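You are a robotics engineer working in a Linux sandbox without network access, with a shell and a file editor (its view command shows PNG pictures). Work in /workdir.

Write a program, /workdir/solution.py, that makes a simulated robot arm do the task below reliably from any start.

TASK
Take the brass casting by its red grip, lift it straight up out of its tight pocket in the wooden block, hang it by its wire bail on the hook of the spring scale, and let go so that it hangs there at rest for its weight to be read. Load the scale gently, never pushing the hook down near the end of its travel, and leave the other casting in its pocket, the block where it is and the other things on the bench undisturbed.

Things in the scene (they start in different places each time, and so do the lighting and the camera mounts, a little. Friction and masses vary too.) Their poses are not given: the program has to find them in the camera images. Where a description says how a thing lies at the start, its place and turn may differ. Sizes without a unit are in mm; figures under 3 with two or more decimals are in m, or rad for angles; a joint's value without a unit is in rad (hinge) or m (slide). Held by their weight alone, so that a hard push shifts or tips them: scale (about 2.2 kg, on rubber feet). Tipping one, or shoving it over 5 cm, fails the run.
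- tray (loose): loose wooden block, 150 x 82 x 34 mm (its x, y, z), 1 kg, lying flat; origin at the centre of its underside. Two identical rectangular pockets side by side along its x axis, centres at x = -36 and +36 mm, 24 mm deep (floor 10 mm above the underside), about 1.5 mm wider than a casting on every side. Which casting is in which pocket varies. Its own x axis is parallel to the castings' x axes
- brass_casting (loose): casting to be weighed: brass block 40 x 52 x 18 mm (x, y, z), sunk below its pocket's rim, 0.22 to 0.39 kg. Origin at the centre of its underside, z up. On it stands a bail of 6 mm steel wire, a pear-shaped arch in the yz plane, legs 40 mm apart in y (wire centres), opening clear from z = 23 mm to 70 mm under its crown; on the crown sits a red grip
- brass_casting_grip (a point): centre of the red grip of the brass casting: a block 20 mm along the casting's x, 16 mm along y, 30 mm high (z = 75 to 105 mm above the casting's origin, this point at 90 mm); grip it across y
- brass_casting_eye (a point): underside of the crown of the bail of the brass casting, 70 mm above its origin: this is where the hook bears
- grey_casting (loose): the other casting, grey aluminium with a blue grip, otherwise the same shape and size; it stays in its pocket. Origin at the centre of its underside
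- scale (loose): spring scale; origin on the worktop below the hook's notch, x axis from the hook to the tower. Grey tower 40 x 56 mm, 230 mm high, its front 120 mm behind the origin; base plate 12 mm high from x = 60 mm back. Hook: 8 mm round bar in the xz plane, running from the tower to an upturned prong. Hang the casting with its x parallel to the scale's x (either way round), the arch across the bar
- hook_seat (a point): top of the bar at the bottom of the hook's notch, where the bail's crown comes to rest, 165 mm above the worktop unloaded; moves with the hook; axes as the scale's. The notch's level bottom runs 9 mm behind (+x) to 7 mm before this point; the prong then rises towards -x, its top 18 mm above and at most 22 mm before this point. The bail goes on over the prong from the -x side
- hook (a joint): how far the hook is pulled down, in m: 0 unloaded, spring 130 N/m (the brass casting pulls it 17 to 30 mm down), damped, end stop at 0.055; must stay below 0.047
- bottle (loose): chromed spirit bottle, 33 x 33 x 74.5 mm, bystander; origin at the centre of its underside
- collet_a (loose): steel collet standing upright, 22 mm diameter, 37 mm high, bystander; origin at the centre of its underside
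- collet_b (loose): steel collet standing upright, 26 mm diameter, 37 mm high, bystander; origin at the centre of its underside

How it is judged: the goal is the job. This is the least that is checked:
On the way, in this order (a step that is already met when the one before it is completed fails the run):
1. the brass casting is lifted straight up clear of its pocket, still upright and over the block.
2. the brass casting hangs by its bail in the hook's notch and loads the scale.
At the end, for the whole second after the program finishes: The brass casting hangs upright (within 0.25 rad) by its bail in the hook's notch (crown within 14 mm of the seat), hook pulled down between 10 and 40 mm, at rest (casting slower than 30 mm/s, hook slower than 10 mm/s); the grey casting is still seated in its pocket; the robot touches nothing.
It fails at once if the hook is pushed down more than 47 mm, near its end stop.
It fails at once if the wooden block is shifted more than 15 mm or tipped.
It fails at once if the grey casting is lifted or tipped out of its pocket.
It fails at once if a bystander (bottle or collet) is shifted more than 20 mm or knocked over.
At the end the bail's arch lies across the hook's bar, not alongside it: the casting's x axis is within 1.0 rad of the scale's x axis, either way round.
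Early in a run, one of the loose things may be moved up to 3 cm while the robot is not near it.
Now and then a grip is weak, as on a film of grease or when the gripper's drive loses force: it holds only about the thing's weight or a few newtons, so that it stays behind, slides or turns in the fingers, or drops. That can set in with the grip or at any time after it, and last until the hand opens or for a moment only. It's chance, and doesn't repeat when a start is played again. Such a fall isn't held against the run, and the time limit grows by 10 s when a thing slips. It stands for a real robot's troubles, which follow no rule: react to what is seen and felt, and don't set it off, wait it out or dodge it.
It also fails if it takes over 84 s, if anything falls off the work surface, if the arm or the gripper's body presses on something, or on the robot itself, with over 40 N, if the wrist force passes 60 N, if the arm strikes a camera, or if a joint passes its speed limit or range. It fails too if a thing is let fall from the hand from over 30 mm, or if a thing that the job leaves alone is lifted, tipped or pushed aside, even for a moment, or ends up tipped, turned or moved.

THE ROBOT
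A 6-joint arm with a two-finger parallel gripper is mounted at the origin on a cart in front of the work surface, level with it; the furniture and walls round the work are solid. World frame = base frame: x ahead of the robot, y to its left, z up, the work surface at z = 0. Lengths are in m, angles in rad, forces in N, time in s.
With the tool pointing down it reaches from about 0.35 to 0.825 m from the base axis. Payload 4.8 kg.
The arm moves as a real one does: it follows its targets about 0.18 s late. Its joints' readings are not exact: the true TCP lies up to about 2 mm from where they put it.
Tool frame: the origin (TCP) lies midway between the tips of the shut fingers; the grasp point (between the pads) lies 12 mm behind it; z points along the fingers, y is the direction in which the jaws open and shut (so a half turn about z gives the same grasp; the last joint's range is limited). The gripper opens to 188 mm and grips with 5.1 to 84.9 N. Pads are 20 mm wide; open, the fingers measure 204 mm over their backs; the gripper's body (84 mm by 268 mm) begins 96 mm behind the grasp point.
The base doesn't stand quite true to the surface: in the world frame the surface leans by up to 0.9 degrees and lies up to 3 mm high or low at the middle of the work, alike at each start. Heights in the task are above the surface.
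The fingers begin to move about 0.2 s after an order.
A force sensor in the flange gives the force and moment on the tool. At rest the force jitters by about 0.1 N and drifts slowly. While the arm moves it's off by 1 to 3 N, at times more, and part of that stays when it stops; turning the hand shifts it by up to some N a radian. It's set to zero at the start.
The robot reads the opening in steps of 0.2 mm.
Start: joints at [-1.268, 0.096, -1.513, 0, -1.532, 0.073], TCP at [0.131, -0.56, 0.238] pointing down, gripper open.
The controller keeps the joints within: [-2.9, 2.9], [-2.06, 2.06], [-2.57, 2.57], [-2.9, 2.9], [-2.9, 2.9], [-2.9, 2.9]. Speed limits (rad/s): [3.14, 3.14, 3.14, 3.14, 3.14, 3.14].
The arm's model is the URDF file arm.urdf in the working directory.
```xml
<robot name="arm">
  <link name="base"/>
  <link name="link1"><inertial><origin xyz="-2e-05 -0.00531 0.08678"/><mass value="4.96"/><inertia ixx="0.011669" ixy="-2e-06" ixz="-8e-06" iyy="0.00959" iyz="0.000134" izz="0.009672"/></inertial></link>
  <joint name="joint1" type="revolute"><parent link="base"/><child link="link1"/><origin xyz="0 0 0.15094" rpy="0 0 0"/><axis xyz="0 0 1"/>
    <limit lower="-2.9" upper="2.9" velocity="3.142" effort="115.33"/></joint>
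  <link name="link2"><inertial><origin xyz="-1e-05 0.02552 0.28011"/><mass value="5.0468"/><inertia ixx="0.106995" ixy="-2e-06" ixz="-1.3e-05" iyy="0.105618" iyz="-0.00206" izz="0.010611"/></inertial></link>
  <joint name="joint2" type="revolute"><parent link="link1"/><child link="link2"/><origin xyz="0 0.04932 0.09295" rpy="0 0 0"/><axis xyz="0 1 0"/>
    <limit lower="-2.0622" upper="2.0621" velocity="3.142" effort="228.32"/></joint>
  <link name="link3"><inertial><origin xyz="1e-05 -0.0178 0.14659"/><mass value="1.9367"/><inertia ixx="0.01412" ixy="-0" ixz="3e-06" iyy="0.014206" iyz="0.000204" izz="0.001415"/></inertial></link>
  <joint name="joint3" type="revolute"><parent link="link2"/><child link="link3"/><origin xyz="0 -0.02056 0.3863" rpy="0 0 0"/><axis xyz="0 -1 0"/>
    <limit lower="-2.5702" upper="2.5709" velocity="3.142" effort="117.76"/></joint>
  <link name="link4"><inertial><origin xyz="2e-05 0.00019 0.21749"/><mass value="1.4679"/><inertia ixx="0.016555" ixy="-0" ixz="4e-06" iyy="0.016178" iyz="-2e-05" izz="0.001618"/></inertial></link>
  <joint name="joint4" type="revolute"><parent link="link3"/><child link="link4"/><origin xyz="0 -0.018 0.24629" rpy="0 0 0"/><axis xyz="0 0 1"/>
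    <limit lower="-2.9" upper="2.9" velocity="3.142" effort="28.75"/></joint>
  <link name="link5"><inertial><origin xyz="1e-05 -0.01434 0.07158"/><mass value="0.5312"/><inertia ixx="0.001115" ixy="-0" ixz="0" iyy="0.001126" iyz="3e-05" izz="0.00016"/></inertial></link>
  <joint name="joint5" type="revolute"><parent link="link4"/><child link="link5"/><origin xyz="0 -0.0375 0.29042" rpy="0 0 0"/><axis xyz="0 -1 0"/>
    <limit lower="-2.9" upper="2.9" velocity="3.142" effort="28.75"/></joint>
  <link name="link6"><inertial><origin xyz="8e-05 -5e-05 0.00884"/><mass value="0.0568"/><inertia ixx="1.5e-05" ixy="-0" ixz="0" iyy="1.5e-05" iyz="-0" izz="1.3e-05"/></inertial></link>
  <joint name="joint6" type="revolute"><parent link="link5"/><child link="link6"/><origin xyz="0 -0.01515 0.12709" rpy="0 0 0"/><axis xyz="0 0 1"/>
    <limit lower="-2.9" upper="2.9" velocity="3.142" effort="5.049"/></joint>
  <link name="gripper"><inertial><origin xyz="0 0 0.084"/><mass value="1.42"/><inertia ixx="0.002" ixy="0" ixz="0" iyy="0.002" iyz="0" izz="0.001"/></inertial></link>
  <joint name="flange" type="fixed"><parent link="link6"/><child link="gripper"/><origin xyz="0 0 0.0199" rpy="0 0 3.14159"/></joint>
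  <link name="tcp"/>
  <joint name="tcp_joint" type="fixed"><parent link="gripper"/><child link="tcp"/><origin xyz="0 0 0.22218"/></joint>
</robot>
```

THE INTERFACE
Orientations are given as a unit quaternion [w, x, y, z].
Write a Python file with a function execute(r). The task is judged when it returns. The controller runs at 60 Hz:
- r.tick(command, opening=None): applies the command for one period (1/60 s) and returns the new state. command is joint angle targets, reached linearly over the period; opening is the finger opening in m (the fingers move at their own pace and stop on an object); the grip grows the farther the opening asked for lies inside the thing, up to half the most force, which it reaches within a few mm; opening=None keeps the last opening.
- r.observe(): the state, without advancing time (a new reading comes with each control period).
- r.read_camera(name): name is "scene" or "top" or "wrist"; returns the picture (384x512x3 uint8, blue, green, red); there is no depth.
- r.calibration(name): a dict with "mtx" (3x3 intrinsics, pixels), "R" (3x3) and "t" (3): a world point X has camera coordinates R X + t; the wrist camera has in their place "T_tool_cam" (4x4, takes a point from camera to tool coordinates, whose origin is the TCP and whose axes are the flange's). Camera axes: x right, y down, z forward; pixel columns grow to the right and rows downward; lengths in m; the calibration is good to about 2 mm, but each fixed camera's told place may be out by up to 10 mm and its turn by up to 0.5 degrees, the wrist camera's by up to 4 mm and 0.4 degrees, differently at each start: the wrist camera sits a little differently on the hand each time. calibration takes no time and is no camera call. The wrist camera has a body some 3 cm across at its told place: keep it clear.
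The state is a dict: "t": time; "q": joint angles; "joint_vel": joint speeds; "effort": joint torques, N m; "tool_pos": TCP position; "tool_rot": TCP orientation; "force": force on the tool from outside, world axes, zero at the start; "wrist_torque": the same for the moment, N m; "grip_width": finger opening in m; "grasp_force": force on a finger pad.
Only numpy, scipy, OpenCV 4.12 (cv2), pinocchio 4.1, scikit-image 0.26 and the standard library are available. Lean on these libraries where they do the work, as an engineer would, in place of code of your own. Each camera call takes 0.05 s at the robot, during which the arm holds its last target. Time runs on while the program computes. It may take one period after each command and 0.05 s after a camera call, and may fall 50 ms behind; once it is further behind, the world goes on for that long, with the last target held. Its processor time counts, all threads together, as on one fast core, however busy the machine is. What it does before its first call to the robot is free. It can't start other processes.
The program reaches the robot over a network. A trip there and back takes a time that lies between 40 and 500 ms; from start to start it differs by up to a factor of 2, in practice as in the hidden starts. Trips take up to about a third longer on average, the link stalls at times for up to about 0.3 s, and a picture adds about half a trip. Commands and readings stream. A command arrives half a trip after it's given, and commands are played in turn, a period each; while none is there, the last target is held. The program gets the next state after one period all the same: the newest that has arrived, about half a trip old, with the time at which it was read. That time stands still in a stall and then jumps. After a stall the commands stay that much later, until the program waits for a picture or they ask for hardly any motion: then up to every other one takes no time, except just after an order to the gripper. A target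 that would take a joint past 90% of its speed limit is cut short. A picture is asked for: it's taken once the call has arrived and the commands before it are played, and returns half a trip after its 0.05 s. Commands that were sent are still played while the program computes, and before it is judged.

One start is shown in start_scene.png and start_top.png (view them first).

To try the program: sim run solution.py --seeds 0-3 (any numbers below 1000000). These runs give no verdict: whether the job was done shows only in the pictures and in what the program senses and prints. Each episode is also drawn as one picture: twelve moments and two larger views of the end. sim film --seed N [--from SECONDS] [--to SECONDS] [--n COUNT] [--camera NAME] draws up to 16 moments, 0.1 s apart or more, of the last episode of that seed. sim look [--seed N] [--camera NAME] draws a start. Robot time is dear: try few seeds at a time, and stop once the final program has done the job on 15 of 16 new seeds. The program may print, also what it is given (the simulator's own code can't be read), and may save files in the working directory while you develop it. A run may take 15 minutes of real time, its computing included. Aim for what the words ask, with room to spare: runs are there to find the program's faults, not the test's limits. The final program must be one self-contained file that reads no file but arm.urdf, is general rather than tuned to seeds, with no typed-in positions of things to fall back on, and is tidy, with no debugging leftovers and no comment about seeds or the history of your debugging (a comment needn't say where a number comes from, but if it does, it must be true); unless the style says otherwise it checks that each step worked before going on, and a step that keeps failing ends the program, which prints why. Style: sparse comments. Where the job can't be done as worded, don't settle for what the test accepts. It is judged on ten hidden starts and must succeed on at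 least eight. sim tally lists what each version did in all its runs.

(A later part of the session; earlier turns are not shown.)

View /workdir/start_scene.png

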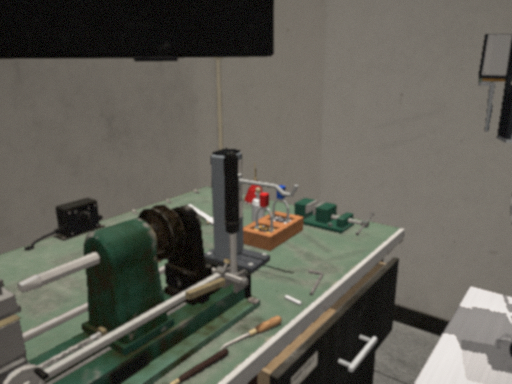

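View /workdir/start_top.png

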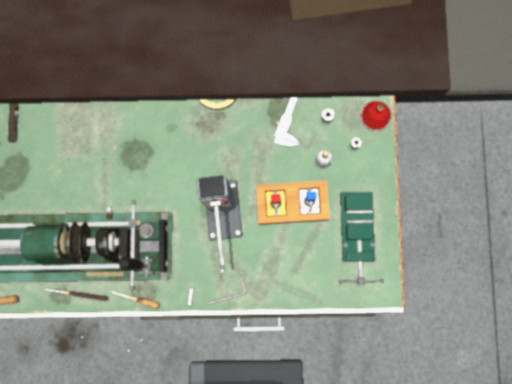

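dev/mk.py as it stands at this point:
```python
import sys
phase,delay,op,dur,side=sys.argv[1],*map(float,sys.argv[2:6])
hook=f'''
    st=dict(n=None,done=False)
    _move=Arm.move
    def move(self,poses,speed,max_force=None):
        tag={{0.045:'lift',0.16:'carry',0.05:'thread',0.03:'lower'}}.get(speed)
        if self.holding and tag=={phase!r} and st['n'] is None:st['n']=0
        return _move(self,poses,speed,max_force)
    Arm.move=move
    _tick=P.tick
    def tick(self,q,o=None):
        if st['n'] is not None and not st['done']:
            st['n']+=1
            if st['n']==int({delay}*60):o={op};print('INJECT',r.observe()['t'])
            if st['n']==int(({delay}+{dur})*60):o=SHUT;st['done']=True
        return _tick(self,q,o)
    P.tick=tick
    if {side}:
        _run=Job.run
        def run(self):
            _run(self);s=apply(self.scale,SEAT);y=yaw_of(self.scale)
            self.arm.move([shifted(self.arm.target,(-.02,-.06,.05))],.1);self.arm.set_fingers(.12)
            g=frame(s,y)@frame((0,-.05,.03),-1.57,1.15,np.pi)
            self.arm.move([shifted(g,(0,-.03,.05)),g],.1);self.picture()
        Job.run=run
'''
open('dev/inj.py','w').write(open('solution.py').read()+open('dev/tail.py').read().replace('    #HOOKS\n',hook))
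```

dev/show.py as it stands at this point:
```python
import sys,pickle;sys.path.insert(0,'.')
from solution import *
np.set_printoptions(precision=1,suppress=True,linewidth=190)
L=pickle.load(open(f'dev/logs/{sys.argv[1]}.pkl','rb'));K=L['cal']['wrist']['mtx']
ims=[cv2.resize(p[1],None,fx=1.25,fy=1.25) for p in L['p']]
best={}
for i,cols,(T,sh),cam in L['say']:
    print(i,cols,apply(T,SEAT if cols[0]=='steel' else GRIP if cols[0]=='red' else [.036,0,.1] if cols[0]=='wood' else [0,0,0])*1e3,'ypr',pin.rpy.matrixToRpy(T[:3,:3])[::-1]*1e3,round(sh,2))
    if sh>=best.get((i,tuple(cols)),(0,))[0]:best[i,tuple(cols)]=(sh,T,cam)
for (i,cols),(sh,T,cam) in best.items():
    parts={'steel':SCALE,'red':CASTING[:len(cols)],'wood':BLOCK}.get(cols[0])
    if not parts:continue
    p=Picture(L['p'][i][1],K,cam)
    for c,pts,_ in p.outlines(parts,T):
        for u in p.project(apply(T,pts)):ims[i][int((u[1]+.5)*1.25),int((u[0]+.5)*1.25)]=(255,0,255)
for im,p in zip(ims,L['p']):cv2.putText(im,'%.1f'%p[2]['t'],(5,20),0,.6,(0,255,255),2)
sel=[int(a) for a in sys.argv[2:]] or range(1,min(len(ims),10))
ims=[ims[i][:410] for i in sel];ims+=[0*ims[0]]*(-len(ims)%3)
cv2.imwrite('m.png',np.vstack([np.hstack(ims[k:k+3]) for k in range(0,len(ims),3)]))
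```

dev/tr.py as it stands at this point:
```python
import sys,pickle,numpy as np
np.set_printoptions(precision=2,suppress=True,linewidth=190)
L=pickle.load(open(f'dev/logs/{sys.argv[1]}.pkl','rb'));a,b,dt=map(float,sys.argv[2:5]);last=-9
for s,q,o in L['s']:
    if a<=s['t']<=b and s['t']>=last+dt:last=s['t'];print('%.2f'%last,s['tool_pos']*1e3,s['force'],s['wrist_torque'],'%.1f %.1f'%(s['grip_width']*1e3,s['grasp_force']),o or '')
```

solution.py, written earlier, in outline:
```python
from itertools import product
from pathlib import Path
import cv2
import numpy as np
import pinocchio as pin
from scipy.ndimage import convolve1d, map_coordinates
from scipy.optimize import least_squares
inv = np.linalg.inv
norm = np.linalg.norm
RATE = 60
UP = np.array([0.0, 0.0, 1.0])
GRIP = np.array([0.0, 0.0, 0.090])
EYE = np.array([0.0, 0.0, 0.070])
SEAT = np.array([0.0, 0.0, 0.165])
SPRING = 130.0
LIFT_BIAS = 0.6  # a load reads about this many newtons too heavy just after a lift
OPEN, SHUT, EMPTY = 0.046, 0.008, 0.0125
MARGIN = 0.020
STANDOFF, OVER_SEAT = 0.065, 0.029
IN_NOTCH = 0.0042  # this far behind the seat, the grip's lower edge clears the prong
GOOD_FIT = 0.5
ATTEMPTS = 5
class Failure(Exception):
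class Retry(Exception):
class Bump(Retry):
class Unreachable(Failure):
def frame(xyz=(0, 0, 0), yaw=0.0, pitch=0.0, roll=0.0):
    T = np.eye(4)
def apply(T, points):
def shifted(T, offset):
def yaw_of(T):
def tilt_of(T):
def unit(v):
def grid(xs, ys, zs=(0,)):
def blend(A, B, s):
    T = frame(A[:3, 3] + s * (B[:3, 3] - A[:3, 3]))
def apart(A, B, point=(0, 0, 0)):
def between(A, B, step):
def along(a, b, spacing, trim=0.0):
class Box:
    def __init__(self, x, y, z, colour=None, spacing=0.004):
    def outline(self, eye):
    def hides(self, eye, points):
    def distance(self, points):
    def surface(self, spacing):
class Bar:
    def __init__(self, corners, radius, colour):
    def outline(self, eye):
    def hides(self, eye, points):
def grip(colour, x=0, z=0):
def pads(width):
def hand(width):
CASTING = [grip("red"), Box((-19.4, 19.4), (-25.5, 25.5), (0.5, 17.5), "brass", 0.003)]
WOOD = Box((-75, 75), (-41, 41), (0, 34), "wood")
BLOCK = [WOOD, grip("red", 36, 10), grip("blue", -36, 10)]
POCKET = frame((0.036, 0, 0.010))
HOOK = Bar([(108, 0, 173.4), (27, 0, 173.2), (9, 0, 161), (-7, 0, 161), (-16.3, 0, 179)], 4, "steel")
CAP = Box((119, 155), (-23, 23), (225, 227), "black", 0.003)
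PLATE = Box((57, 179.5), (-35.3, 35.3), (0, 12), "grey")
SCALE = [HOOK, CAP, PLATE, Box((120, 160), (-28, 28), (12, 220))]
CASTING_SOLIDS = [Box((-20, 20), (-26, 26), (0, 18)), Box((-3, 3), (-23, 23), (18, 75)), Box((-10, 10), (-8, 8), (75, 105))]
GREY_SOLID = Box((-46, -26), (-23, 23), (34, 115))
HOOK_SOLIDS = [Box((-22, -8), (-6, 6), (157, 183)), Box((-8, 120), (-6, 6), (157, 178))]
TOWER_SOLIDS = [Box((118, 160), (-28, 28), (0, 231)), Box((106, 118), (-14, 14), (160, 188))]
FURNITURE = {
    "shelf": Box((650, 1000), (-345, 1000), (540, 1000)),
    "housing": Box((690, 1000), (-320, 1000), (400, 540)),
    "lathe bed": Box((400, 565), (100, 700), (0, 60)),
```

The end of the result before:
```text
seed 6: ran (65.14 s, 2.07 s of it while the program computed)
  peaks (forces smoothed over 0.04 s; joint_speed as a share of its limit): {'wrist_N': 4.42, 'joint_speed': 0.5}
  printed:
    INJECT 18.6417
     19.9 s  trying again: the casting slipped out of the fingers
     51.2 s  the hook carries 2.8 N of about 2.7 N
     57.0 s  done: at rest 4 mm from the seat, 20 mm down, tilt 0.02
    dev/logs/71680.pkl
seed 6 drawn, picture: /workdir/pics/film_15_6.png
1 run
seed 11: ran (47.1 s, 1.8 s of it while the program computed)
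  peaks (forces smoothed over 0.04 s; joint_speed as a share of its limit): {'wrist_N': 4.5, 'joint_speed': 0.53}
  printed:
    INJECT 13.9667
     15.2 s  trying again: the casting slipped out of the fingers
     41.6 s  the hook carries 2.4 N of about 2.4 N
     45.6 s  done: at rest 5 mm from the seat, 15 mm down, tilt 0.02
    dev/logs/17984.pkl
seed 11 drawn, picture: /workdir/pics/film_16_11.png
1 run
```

```bash
cd /workdir; python3 - <<'E'
import pickle,cv2,numpy as np
L=pickle.load(open('dev/logs/71680.pkl','rb'));M=pickle.load(open('dev/logs/17984.pkl','rb'))
print([round(p[2]['t'],1) for p in L['p']],[round(p[2]['t'],1) for p in M['p']])
im=L['p'][-1][1]
a=np.hstack([L['p'][5][1],L['p'][6][1],M['p'][5][1]]);b=np.hstack([np.vstack([im,M['p'][6][1]]),cv2.resize(im[120:312,128:384],None,fx=4,fy=4,interpolation=cv2.INTER_CUBIC)])
cv2.imwrite('m.png',np.vstack([a,b]))
E
```

View /workdir/m.png

```text
[0.4, 4.7, 8.5, 10.9, 17.1, 25.9, 28.4, 32.7, 35.1, 41.1, 43.6, 49.4, 54.5, 55.1, 55.8, 56.4, 57.0, 63.4] [0.3, 4.3, 8.2, 10.2, 20.8, 24.5, 26.6, 32.1, 35.0, 40.1, 44.2, 44.6, 45.1, 45.5]
```

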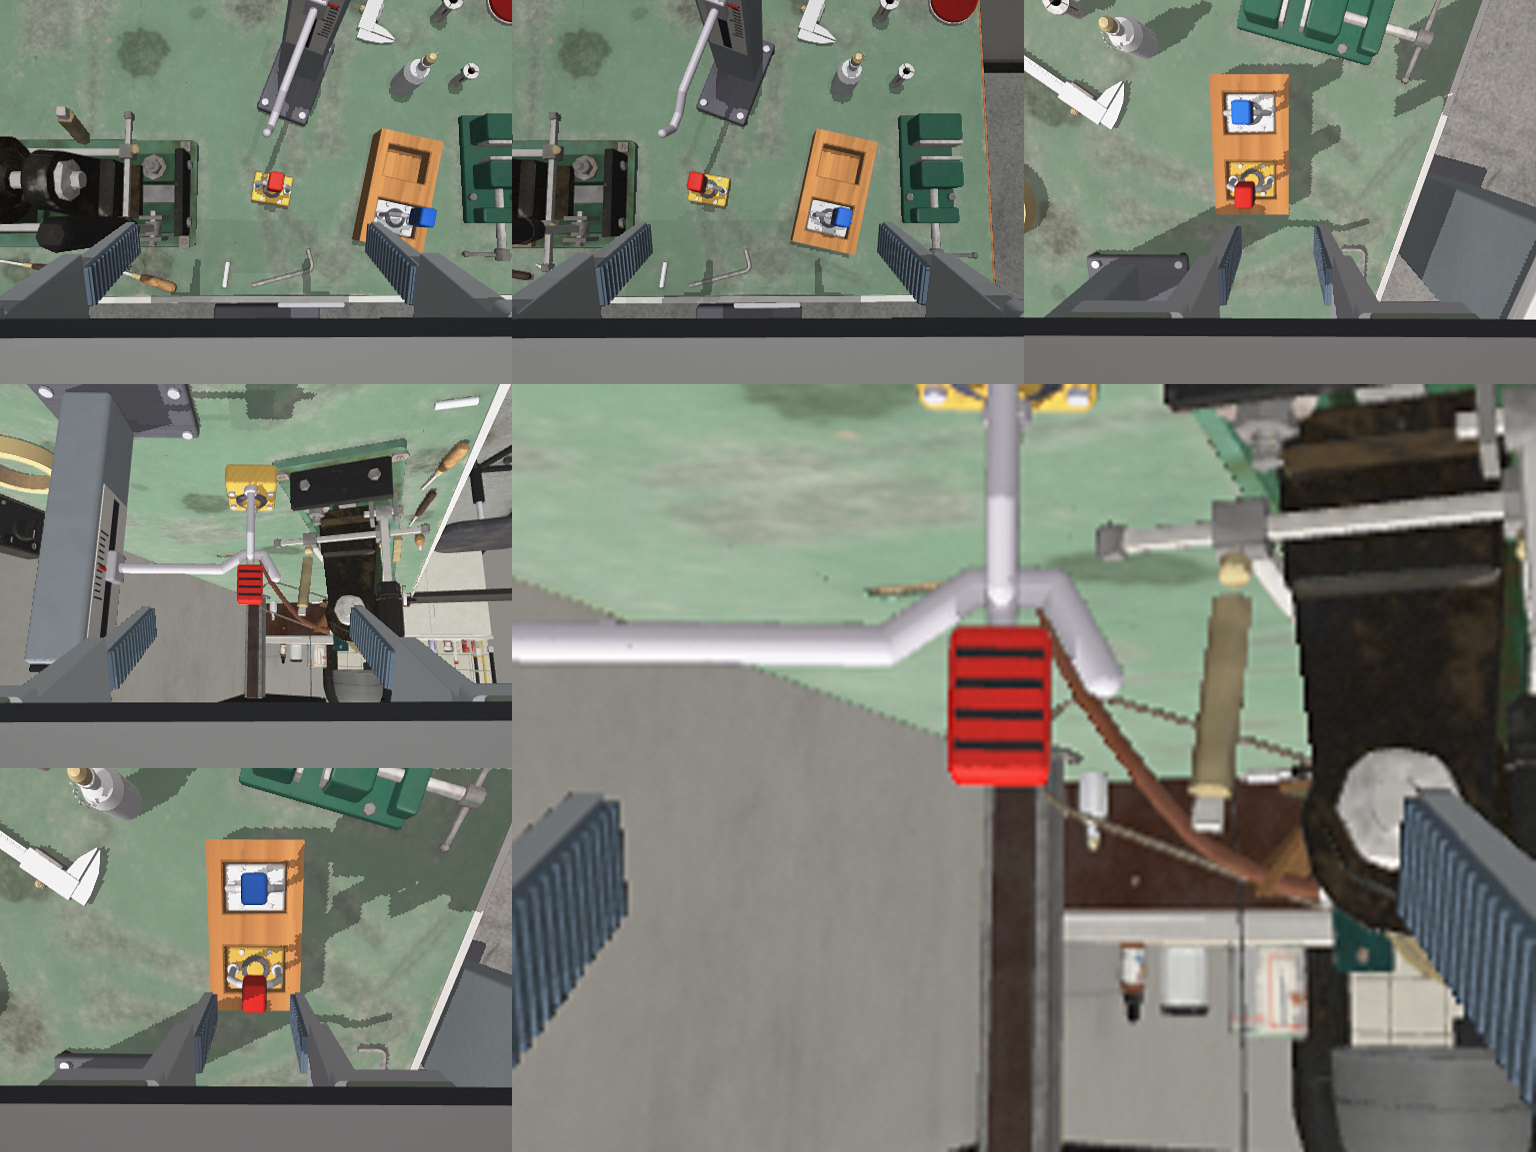

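```bash
cd /workdir; python3 dev/mk.py carry 0.55 0.022 0.35 0; sim run dev/inj.py --seeds 12;python3 dev/mk.py lift 1.1 0.0165 0.05 0; sim run dev/inj.py --seeds 13; python3 dev/mk.py lower 0.2 0.022 0.35 0; sim run dev/inj.py --seeds 14
```

```text
seed 12: ran (33.57 s, 1.56 s of it while the program computed)
  peaks (forces smoothed over 0.04 s; joint_speed as a share of its limit): {'wrist_N': 6.1, 'joint_speed': 0.51}
  printed:
    INJECT 19.2417
     21.6 s  trying again: the casting slipped out of the fingers
    stopped: the casting lies where the hand cannot grip it
    dev/logs/45376.pkl
seed 12 drawn, picture: /workdir/pics/film_17_12.png
1 run
seed 13: ran (33.69 s, 1.58 s of it while the program computed)
  peaks (forces smoothed over 0.04 s; joint_speed as a share of its limit): {'wrist_N': 3.82, 'joint_speed': 0.52}
  printed:
    INJECT 15.1333
     28.2 s  the hook carries 4.2 N of about 2.9 N
     32.2 s  done: at rest 4 mm from the seat, 10 mm down, tilt 0.00
    dev/logs/77472.pkl
seed 13 drawn, picture: /workdir/pics/film_18_13.png
1 run
seed 14: ran (36.28 s, 1.82 s of it while the program computed)
  peaks (forces smoothed over 0.04 s; joint_speed as a share of its limit): {'wrist_N': 3.25, 'joint_speed': 0.51}
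  printed:
    INJECT 23.05
     24.8 s  trying again: the casting slipped out of the fingers
     34.7 s  done: at rest 4 mm from the seat, 13 mm down, tilt 0.02
    dev/logs/18560.pkl
seed 14 drawn, picture: /workdir/pics/film_19_14.png
1 run
```

```bash
cd /workdir; python3 dev/show.py 77472; python3 dev/chk.py 77472; python3 dev/tr.py 77472 14.8 16.2 0.05; python3 dev/tr.py 77472 20 29 0.3; cp m.png m2.png; python3 dev/show.py 45376 4 5 6 | tail -12
```

View /workdir/m.png

View /workdir/m2.png

```text
1 ['pad', 'pad'] [-1.4  1.9 -1.8] ypr [ 1.8  0.9 -1. ] 0.92
1 ['wood', 'red', 'blue'] [491.8  21.7 102.7] ypr [2064.    -1.4   -0.2] 0.31
1 ['wood', 'red', 'blue'] [487.6  19.3 103.5] ypr [2061.4   -2.5   -1.8] 1.0
1 ['steel', 'black', 'grey', None] [563.5  81.  165.1] ypr [105.7   0.2   0. ] 0.06
1 ['steel', 'black', 'grey', None] [542.2  46.8 168.6] ypr [138.2   1.9   4.2] 0.87
2 ['steel', 'black', 'grey', None] [542.3  47.  168.6] ypr [153.2   1.8   4.2] 0.88
2 ['steel', 'black', 'grey', None] [542.3  47.  168.6] ypr [153.2   1.8   4.2] 0.88
2 ['wood', 'red', 'blue'] [487.8  20.2 104.1] ypr [2079.3   -4.1   -0.7] 0.95
2 ['wood', 'red', 'blue'] [487.8  20.3 104.1] ypr [2086.2   -4.1   -0.8] 0.91
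2 ['red'] [487.9  20.2 104.1] ypr [2079.2   -4.1   -0.7] 1.0
3 ['steel', 'black', 'grey', None] [542.7  47.  168.5] ypr [134.1   1.9   4.2] 0.9
3 ['steel', 'black', 'grey', None] [542.7  47.  168.5] ypr [133.7   1.9   4.2] 0.9
3 ['wood', 'red', 'blue'] [487.7  19.8 105. ] ypr [2066.9   -6.5   -0.2] 0.91
3 ['wood', 'red', 'blue'] [487.7  19.8 105. ] ypr [2065.3   -6.5   -0.2] 0.91
3 ['red'] [487.8  19.7 105. ] ypr [2066.8   -6.5   -0.2] 0.95
4 ['red', 'brass'] [488.3  18.6 163.7] ypr [2066.8   -5.9    0.3] 0.49
4 ['red', 'brass'] [487.7  19.6 165.7] ypr [2066.8 -154.1    1.4] 0.29
5 ['red', 'brass'] [474.6  38.8 215.9] ypr [-301.9  -24.1    0.7] 0.74
5 ['steel', 'black', 'grey', None] [542.6  46.9 168.9] ypr [137.    1.4   6.2] 0.74
5 ['steel', 'black', 'grey', None] [542.6  46.9 168.9] ypr [137.    1.4   6.2] 0.74
6 ['red', 'brass'] [546.5  47.7 178.1] ypr [-302.9   -1.7    0.7] 0.65
6 ['red', 'brass'] [546.5  47.7 178.6] ypr [-302.9   -1.3    0.8] 0.65
7 ['red', 'brass'] [546.5  47.9 177.1] ypr [-7.4 -1.3  4.1] 0.91
8 ['red', 'brass'] [546.4  47.9 177.8] ypr [26.3  1.2  2.7] 0.87
9 ['red', 'brass'] [546.4  48.1 178.3] ypr [29.8  1.6  2.4] 0.88
10 ['red', 'brass'] [546.4  47.9 178.6] ypr [30.2  1.8  2.8] 0.88
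77472 block [-0.4  0.1] -0.001 1.00 scale [-0.5  0.1] | z,Fz,Fx,Fy [-11.9   3.8   0.5   1.5] [0.  3.5 0.9 2.3] released [ 2.7  0.6 -0.2] hung -10.3
14.81 [483.33  24.58  98.67] [ 8.59 -1.97 -4.18] [-0.69 -0.86  0.  ] 15.7 42.4 
14.87 [483.44  24.58 102.19] [ 7.77 -1.81 -3.74] [-0.71 -0.63  0.1 ] 15.7 42.4 
14.93 [483.55  24.57 105.73] [ 7.81 -2.25 -3.39] [-0.72 -0.47  0.16] 15.7 42.4 
14.99 [483.96  24.53 109.59] [ 7.42 -2.09 -3.7 ] [-0.7  -0.47  0.14] 15.7 42.4 
15.04 [484.32  24.5  112.38] [ 7.56 -1.47 -3.58] [-0.69 -0.48  0.15] 15.7 42.4 
15.11 [484.66  24.46 115.93] [ 7.69 -2.03 -3.72] [-0.7  -0.48  0.15] 15.7 42.4 
15.17 [484.86  24.44 118.9 ] [ 7.38 -1.81 -3.08] [-0.69 -0.47  0.15] 15.7 42.4 
15.22 [485.    24.42 121.76] [ 7.8  -1.36 -3.24] [-0.69 -0.47  0.16] 15.7 42.4 
15.28 [485.11  24.41 124.54] [ 7.88 -2.15 -3.41] [-0.68 -0.47  0.16] 15.7 42.4 
15.34 [485.19  24.39 127.16] [ 7.49 -1.92 -3.47] [-0.69 -0.47  0.16] 15.7 42.4 
15.39 [485.2   24.39 129.36] [ 7.83 -1.86 -3.35] [-0.71 -0.47  0.16] 15.7 42.4 
15.45 [485.23  24.38 131.97] [ 7.47 -1.96 -3.47] [-0.7  -0.47  0.16] 15.7 42.4 
15.53 [485.29  24.36 135.7 ] [ 7.46 -1.7  -3.67] [-0.69 -0.46  0.14] 15.7 42.4 
15.60 [485.31  24.34 138.42] [ 7.71 -2.07 -3.64] [-0.68 -0.45  0.15] 16.0 3.0 
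15.66 [485.45  24.26 140.82] [ 8.55 -2.84 -6.6 ] [-0.99 -0.65  0.13] 15.7 42.5 
15.72 [485.16  24.33 143.59] [ 7.82 -1.65 -3.64] [-0.72 -0.42  0.18] 15.7 42.4 
15.78 [485.25  24.3  145.9 ] [ 8.1  -1.99 -3.39] [-0.71 -0.46  0.16] 15.7 42.4 
15.83 [485.3   24.27 148.52] [ 7.53 -1.82 -3.38] [-0.71 -0.44  0.17] 15.7 42.4 
15.88 [485.35  24.25 150.63] [ 7.94 -1.86 -3.2 ] [-0.67 -0.47  0.15] 15.7 33.4 
15.96 [485.38  24.23 153.29] [ 7.45 -1.51 -3.72] [-0.66 -0.46  0.15] 15.7 32.4 
16.02 [485.38  24.18 154.64] [ 7.69 -1.85 -3.14] [-0.69 -0.45  0.16] 15.7 32.4 
16.07 [485.34  24.21 155.38] [ 7.67 -2.11 -3.59] [-0.67 -0.46  0.14] 15.7 32.4 
16.12 [485.28  24.18 155.7 ] [ 7.71 -2.   -3.48] [-0.7  -0.46  0.15] 15.7 32.4 
16.19 [485.23  24.21 155.9 ] [ 7.78 -1.87 -3.88] [-0.68 -0.46  0.15] 15.7 32.4 
20.02 [480.04  34.95 204.94] [-0.51 -2.6  -4.03] [-0.02  0.74  0.09] 15.7 32.4 
20.33 [477.31  35.19 205.55] [-0.24 -2.79 -3.65] [0.13 0.73 0.07] 15.7 32.4 
20.64 [479.24  35.86 208.33] [-0.25 -2.55 -3.13] [0.18 0.71 0.06] 15.7 32.4 
20.94 [481.44  36.01 208.42] [-0.23 -2.23 -3.34] [0.21 0.73 0.07] 15.7 32.4 
21.51 [482.67  36.32 208.82] [-0.5  -2.17 -3.36] [0.22 0.76 0.07] 15.7 32.4 
21.82 [482.74  36.33 208.87] [-0.65 -2.05 -3.13] [0.22 0.75 0.07] 15.7 32.4 
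22.12 [482.81  36.35 208.96] [-0.95 -2.53 -3.3 ] [0.21 0.79 0.05] 15.7 32.4 
22.43 [491.09  37.79 210.63] [-1.02 -1.85 -3.49] [0.23 0.74 0.07] 15.7 32.4 
22.73 [503.77  37.96 210.55] [-0.16 -1.98 -3.5 ] [0.22 0.7  0.07] 15.7 32.4 
23.04 [519.63  40.04 210.65] [-0.46 -2.1  -3.48] [0.21 0.7  0.07] 15.7 32.4 
23.34 [534.23  42.11 210.73] [ 0.23 -2.37 -3.41] [0.22 0.63 0.09] 15.7 32.4 
23.64 [543.51  43.46 210.61] [-0.46 -2.27 -3.2 ] [0.2  0.71 0.07] 15.7 32.4 
23.94 [553.69  44.8  210.5 ] [-1.13 -2.41 -3.46] [0.2  0.69 0.08] 15.7 32.4 
24.24 [554.59  44.94 210.56] [-1.1  -2.44 -3.56] [0.21 0.71 0.08] 15.7 32.4 
24.57 [554.64  44.95 210.56] [-0.81 -2.35 -3.68] [0.2  0.7  0.07] 15.7 32.4 
24.88 [555.06  45.14 210.56] [-0.91 -2.58 -3.66] [0.2  0.71 0.07] 15.7 32.4 
25.18 [555.56  45.97 204.2 ] [-0.44 -2.61 -2.65] [0.21 0.73 0.07] 15.7 32.4 
25.48 [554.8   45.42 193.88] [-0.48 -2.38 -2.73] [0.23 0.71 0.07] 15.7 32.4 
25.79 [554.94  45.29 184.79] [-0.81 -1.58 -1.53] [0.31 0.67 0.11] 15.7 32.4 
26.09 [555.09  45.14 175.95] [-0.7  -1.01 -0.75] [0.4  0.54 0.16] 15.7 32.4 
26.74 [554.84  44.99 171.7 ] [-0.33 -0.79  0.29] [0.51 0.4  0.2 ] 15.7 32.4 
27.05 [554.8   44.98 171.63] [-0.59 -0.68  0.13] [0.51 0.39 0.2 ] 15.7 32.4 
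27.37 [554.79  44.97 171.61] [-0.24 -0.55  0.15] [0.51 0.39 0.21] 15.7 32.4 
27.68 [554.49  44.87 170.98] [ 0.03 -0.71  0.53] [0.51 0.33 0.21] 15.7 32.4 
28.02 [554.53  44.79 168.6 ] [-0.57 -0.77  0.45] [0.47 0.42 0.19] 15.7 32.4 
28.32 [554.61  44.82 168.53] [-0.48 -1.05  0.58] [0.41 0.44 0.17] 15.7 32.4 0.046
28.62 [554.65  44.83 168.53] [-0.66 -0.93  0.38] [0.39 0.44 0.15] 15.7 32.4 0.046
28.93 [554.57  44.67 168.36] [-0.07 -2.71 -0.25] [0.14 0.49 0.08] 45.6 0.0 
5 ['red'] [544.7 -65.5 102.9] ypr [1266.4   -6.3   10.9] 0.0
6 ['wood', 'blue'] [544.7 -64.4 102.8] ypr [1266.9   -6.3   10.8] 1.0
6 ['wood', 'blue'] [544.7 -64.4 102.8] ypr [1266.9   -6.3   10.8] 1.0
6 ['steel', 'black', 'grey', None] [524.9  78.8 169.1] ypr [-62.1   7.4   8.6] 0.93
6 ['steel', 'black', 'grey', None] [524.9  78.8 169.1] ypr [-62.1   7.4   8.6] 0.93
6 ['red'] [544.7 -64.4 102.8] ypr [1266.9   -6.3   10.8] 0.0
6 ['red', 'brass'] [406.3  55.8  29.9] ypr [  131.1  1554.8 -2047.6] 0.91
6 ['red', 'brass'] [406.4  55.8  30. ] ypr [ -438.1  1554.9 -2615.8] 0.91
6 ['red', 'brass'] [404.   54.   33.1] ypr [-2469.    412.3  1609.4] 0.63
6 ['red', 'brass'] [408.6  57.3  32.1] ypr [-2591.4  -257.8  1636.6] 0.63
6 ['red', 'brass'] [403.8  53.7  31.7] ypr [-2533.6  -346.7  1622.9] 0.66
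6 ['red', 'brass'] [406.3  55.8  29.9] ypr [-2753.8 -1525.3  1790. ] 0.91
```

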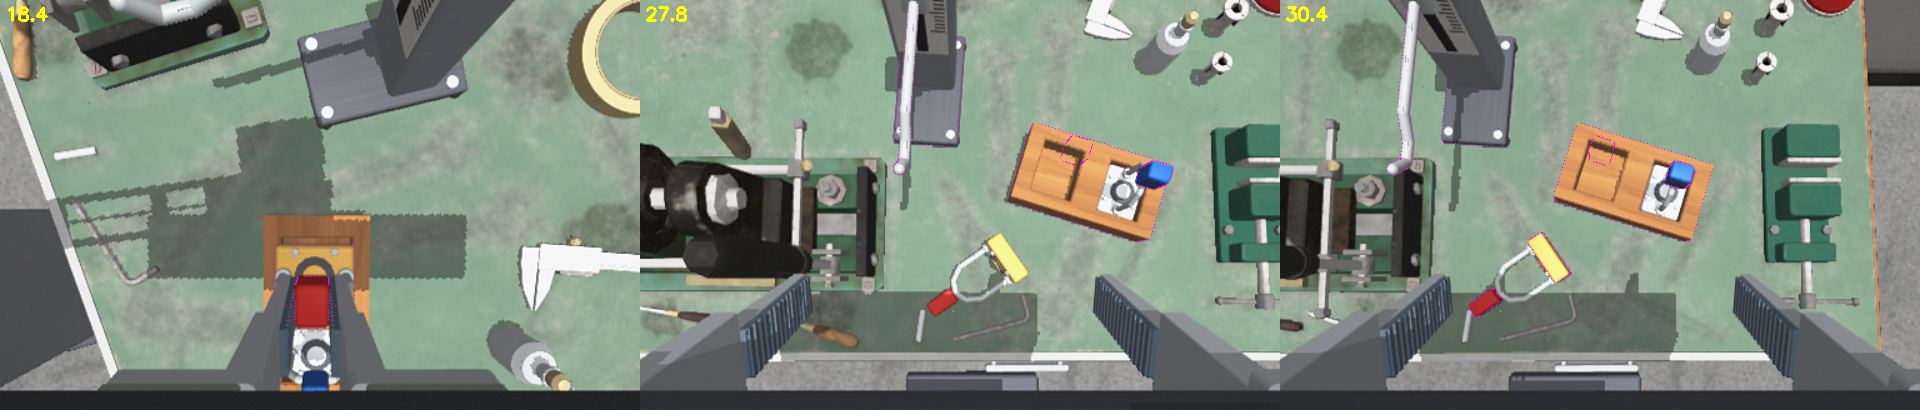

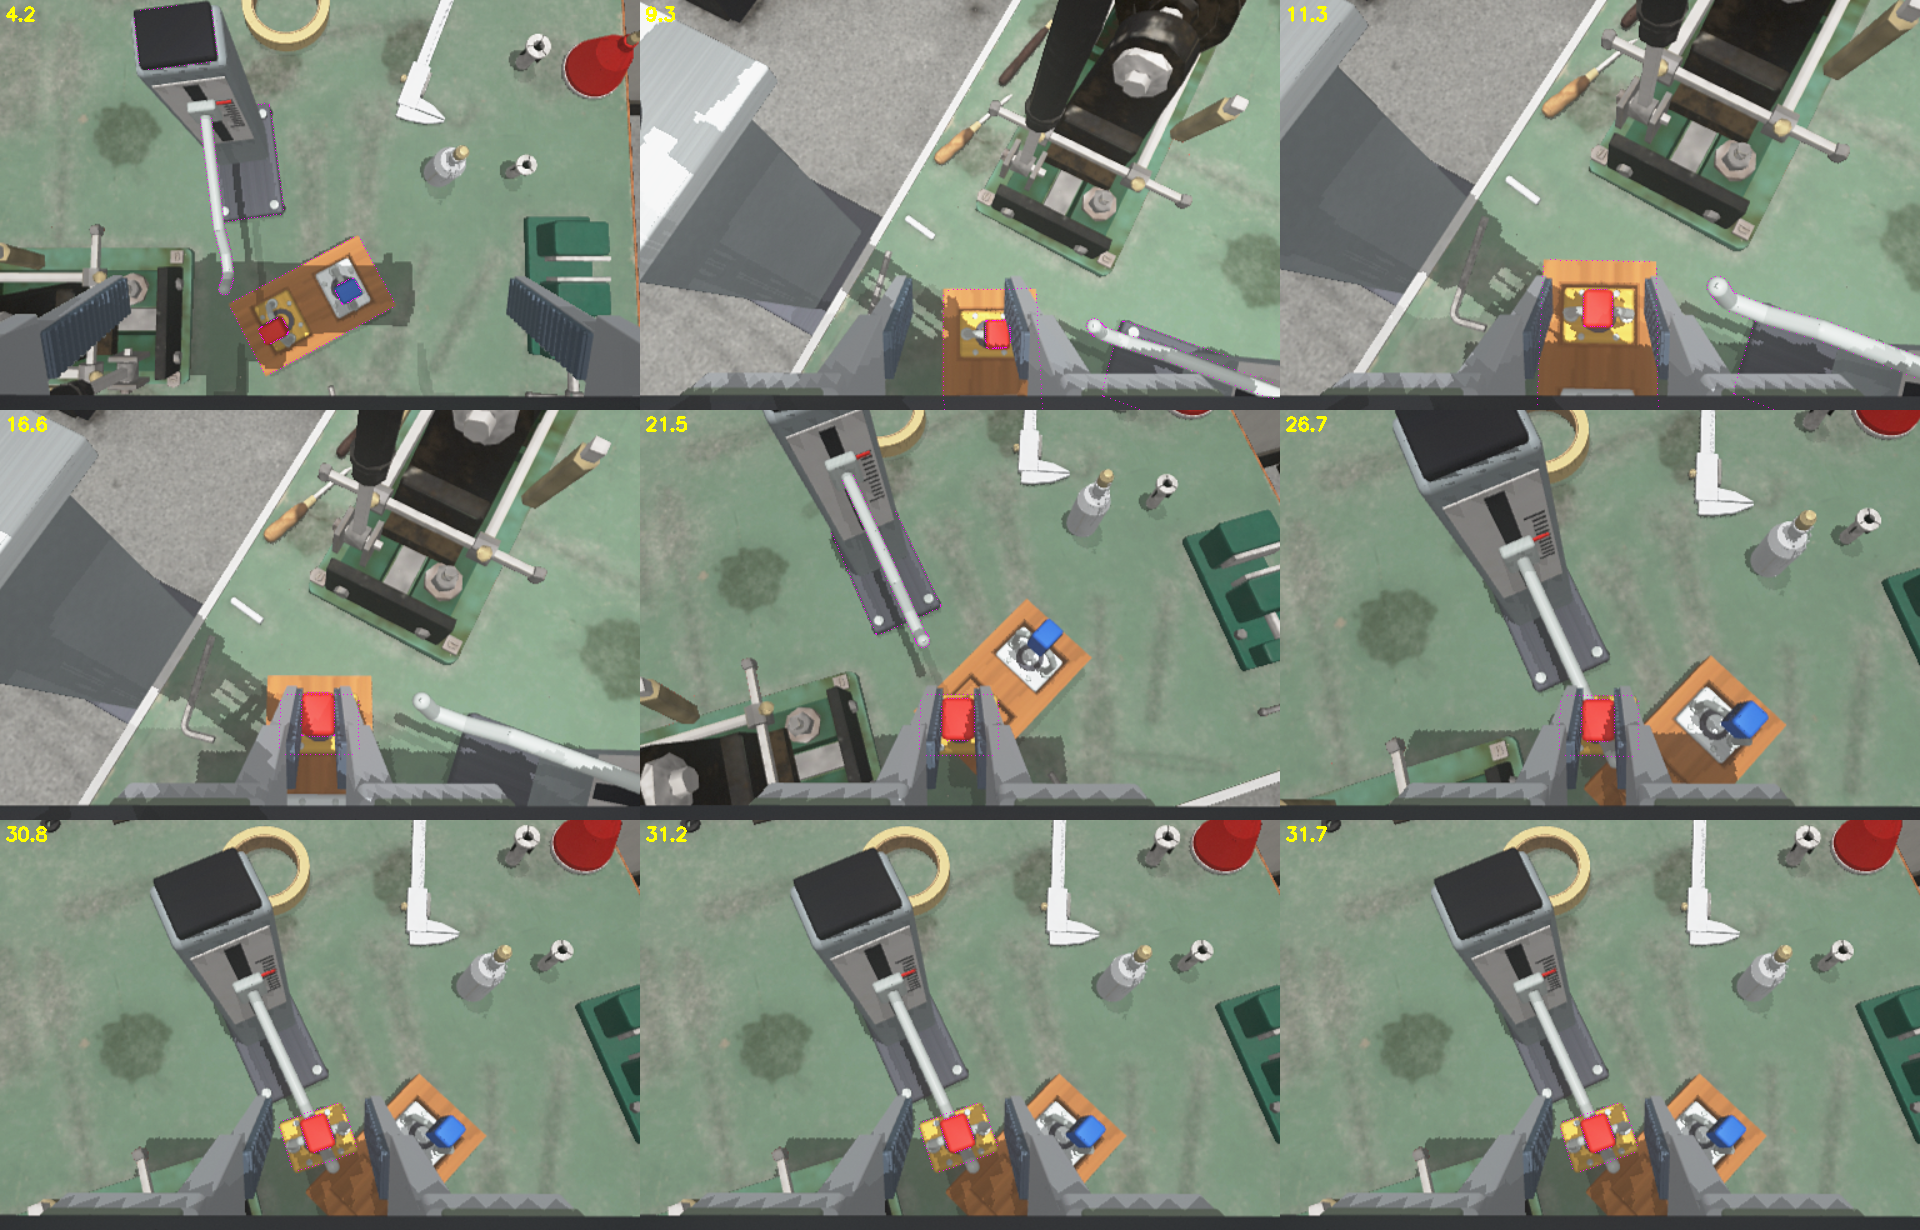

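```bash
cd /workdir; cat > dev/inh2.py <<'E'
import sys,pickle;sys.path.insert(0,'.')
from solution import *
np.set_printoptions(precision=1,suppress=True,linewidth=190)
kin=Kinematics()
for n in sys.argv[1:]:
    L=pickle.load(open(f'dev/logs/{n}.pkl','rb'));K=L['cal']['wrist']['mtx'];S=L['say']
    idx=sorted({i for i,c,_,_ in S if c==['red','brass'] and L['p'][i][2]['grip_width']<.02})
    seat=[r[0] for i,c,r,_ in S if c==['red'] and i<idx[0]][-1]
    g=kin.forward([s for s,q,o in L['s'] if s['grasp_force']>30][0]['q'])
    if (inv(g)@seat)[0,0]<0:seat=seat@frame(yaw=np.pi)
    held=inv(g)@seat;held[1,3]=0
    for i in idx[:2]:
        st=L['p'][i][2];T=kin.forward(st['q']);cam=[c for k,_,_,c in S if k==i][-1];E=T@held;o=[]
        for extra,sx in((0,.004),(.005,.004),(.005,.0007)):
            p=Picture(L['p'][i][1],K,cam,[(hand(.0157+extra),T)]);r=[]
            for dz in(0,.012):
                F,s=fit([p],CASTING,shifted(E,dz*UP),[sx,.0007,.015,.01,.1,.01],GRIP);r.append((apply(inv(E)@F,GRIP)-GRIP)[2]*1e3)
            o+=[np.array(r),round(s,2)]
        print(n,i,'lean %.2f'%np.arcsin(inv(held)[0,2]),*o)
E
python3 dev/inh2.py 77472 43776 68064 45600 91392 89952 63616 23808 56608 56000 18560
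python3 - <<'E'
import sys,pickle;sys.path.insert(0,'.')
from solution import *
np.set_printoptions(precision=1,suppress=True)
L=pickle.load(open('dev/logs/71680.pkl','rb'));S=L['say'];kin=Kinematics();K=L['cal']['wrist']['mtx']
M=inv(kin.forward(L['p'][-2][2]['q']))@S[-1][3];T=kin.forward(L['p'][-1][2]['q'])
p=Picture(L['p'][-1][1],K,T@M,[(hand(.12),T)]);sc=[r[0] for k,c,r,_ in S if c[0]=='steel' and r[1]>.5][-1]
h,s=fit([p],[HOOK],shifted(sc,-.02*UP),[.003,.001,.01,.002,.002,.002],SEAT,(10,6,4,2.5));print('hook',(apply(inv(sc)@h,SEAT)-SEAT)*1e3,s)
c,s=fit([p],CASTING,S[-1][2][0],[.003,.001,.01,.02,.02,.02],EYE,(10,6,4,2.5));print('crown',(apply(inv(sc)@c,EYE)-SEAT)*1e3,s)
E
```

```text
77472 4 lean 0.45 [-1.4  3.9] 0.44 [-10.1  -9. ] 0.94 [-10.5  -8.7] 0.94
77472 5 lean 0.45 [-1.8 -0.1] 0.74 [-10.9 -12.9] 0.97 [-8.4 -3. ] 0.68
43776 5 lean 0.15 [-0.6  0. ] 0.85 [-0.7 -0.3] 0.91 [-0.9 -0.7] 0.91
43776 6 lean 0.15 [-0.2  0.5] 0.84 [-0.5  0.1] 0.9 [-0.5 -0.2] 0.9
68064 4 lean 0.15 [-2.2 -1.1] 0.84 [-1.9 -1.4] 0.91 [-1.1 -1. ] 0.91
68064 5 lean 0.15 [-0.9 -0.1] 0.85 [-1.3 -0.7] 0.91 [-0.9 -0.6] 0.91
45600 4 lean -0.00 [0.5 1. ] 0.86 [0.6 0.9] 0.88 [-0.1 -0.1] 0.87
45600 5 lean -0.00 [-0.5  0.4] 0.82 [0.2 0.6] 0.87 [-0.2 -0.1] 0.87
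91392 4 lean 0.30 [1.5 2.9] 0.89 [0.4 1.3] 0.93 [-0.1  1. ] 0.93
91392 5 lean 0.30 [1.6 2.8] 0.89 [0.2 1.5] 0.93 [0. 1.] 0.93
89952 5 lean 0.00 [0.4 1.8] 0.73 [0.4 1.1] 0.84 [0.6 1. ] 0.84
89952 6 lean 0.00 [-0.1  1.4] 0.78 [-0.1  0.6] 0.86 [0.4 0.7] 0.86
63616 4 lean 0.30 [1.8 2.5] 0.8 [1.1 1.6] 0.88 [0.7 1.3] 0.88
63616 5 lean 0.30 [1.  1.9] 0.81 [0.6 1.2] 0.81 [0.4 1. ] 0.79
23808 5 lean 0.15 [-0.1  0.7] 0.86 [0.1 0.6] 0.93 [0.5 0.7] 0.93
23808 6 lean 0.15 [0.5 1.3] 0.86 [0.8 1.3] 0.93 [1.  1.3] 0.93
56608 4 lean 0.15 [-0.3  1.9] 0.76 [-1.1  3.3] 0.8 [-0.6 -0.5] 0.9
56608 5 lean 0.15 [-3.6 -2.7] 0.82 [-5.1 -4.5] 0.91 [-2.1 -1.8] 0.86
56000 5 lean 0.15 [-0.2  0.4] 0.88 [-0.   0.4] 0.94 [-0.3 -0.2] 0.94
56000 6 lean 0.15 [0.4 1.1] 0.83 [0.3 0.8] 0.93 [-0.2  0.1] 0.94
18560 4 lean 0.15 [-4.9 -4.1] 0.78 [-5.5 -5. ] 0.88 [-4.7 -4.3] 0.88
18560 5 lean 0.15 [-4.2 -3.6] 0.75 [-5.4 -4.8] 0.85 [-4.7 -4.4] 0.85
hook [ -0.7  -0.1 -21.6] 0.6161616161616161
crown [  2.8   0.4 -20.6] 0.9104477611940298
```

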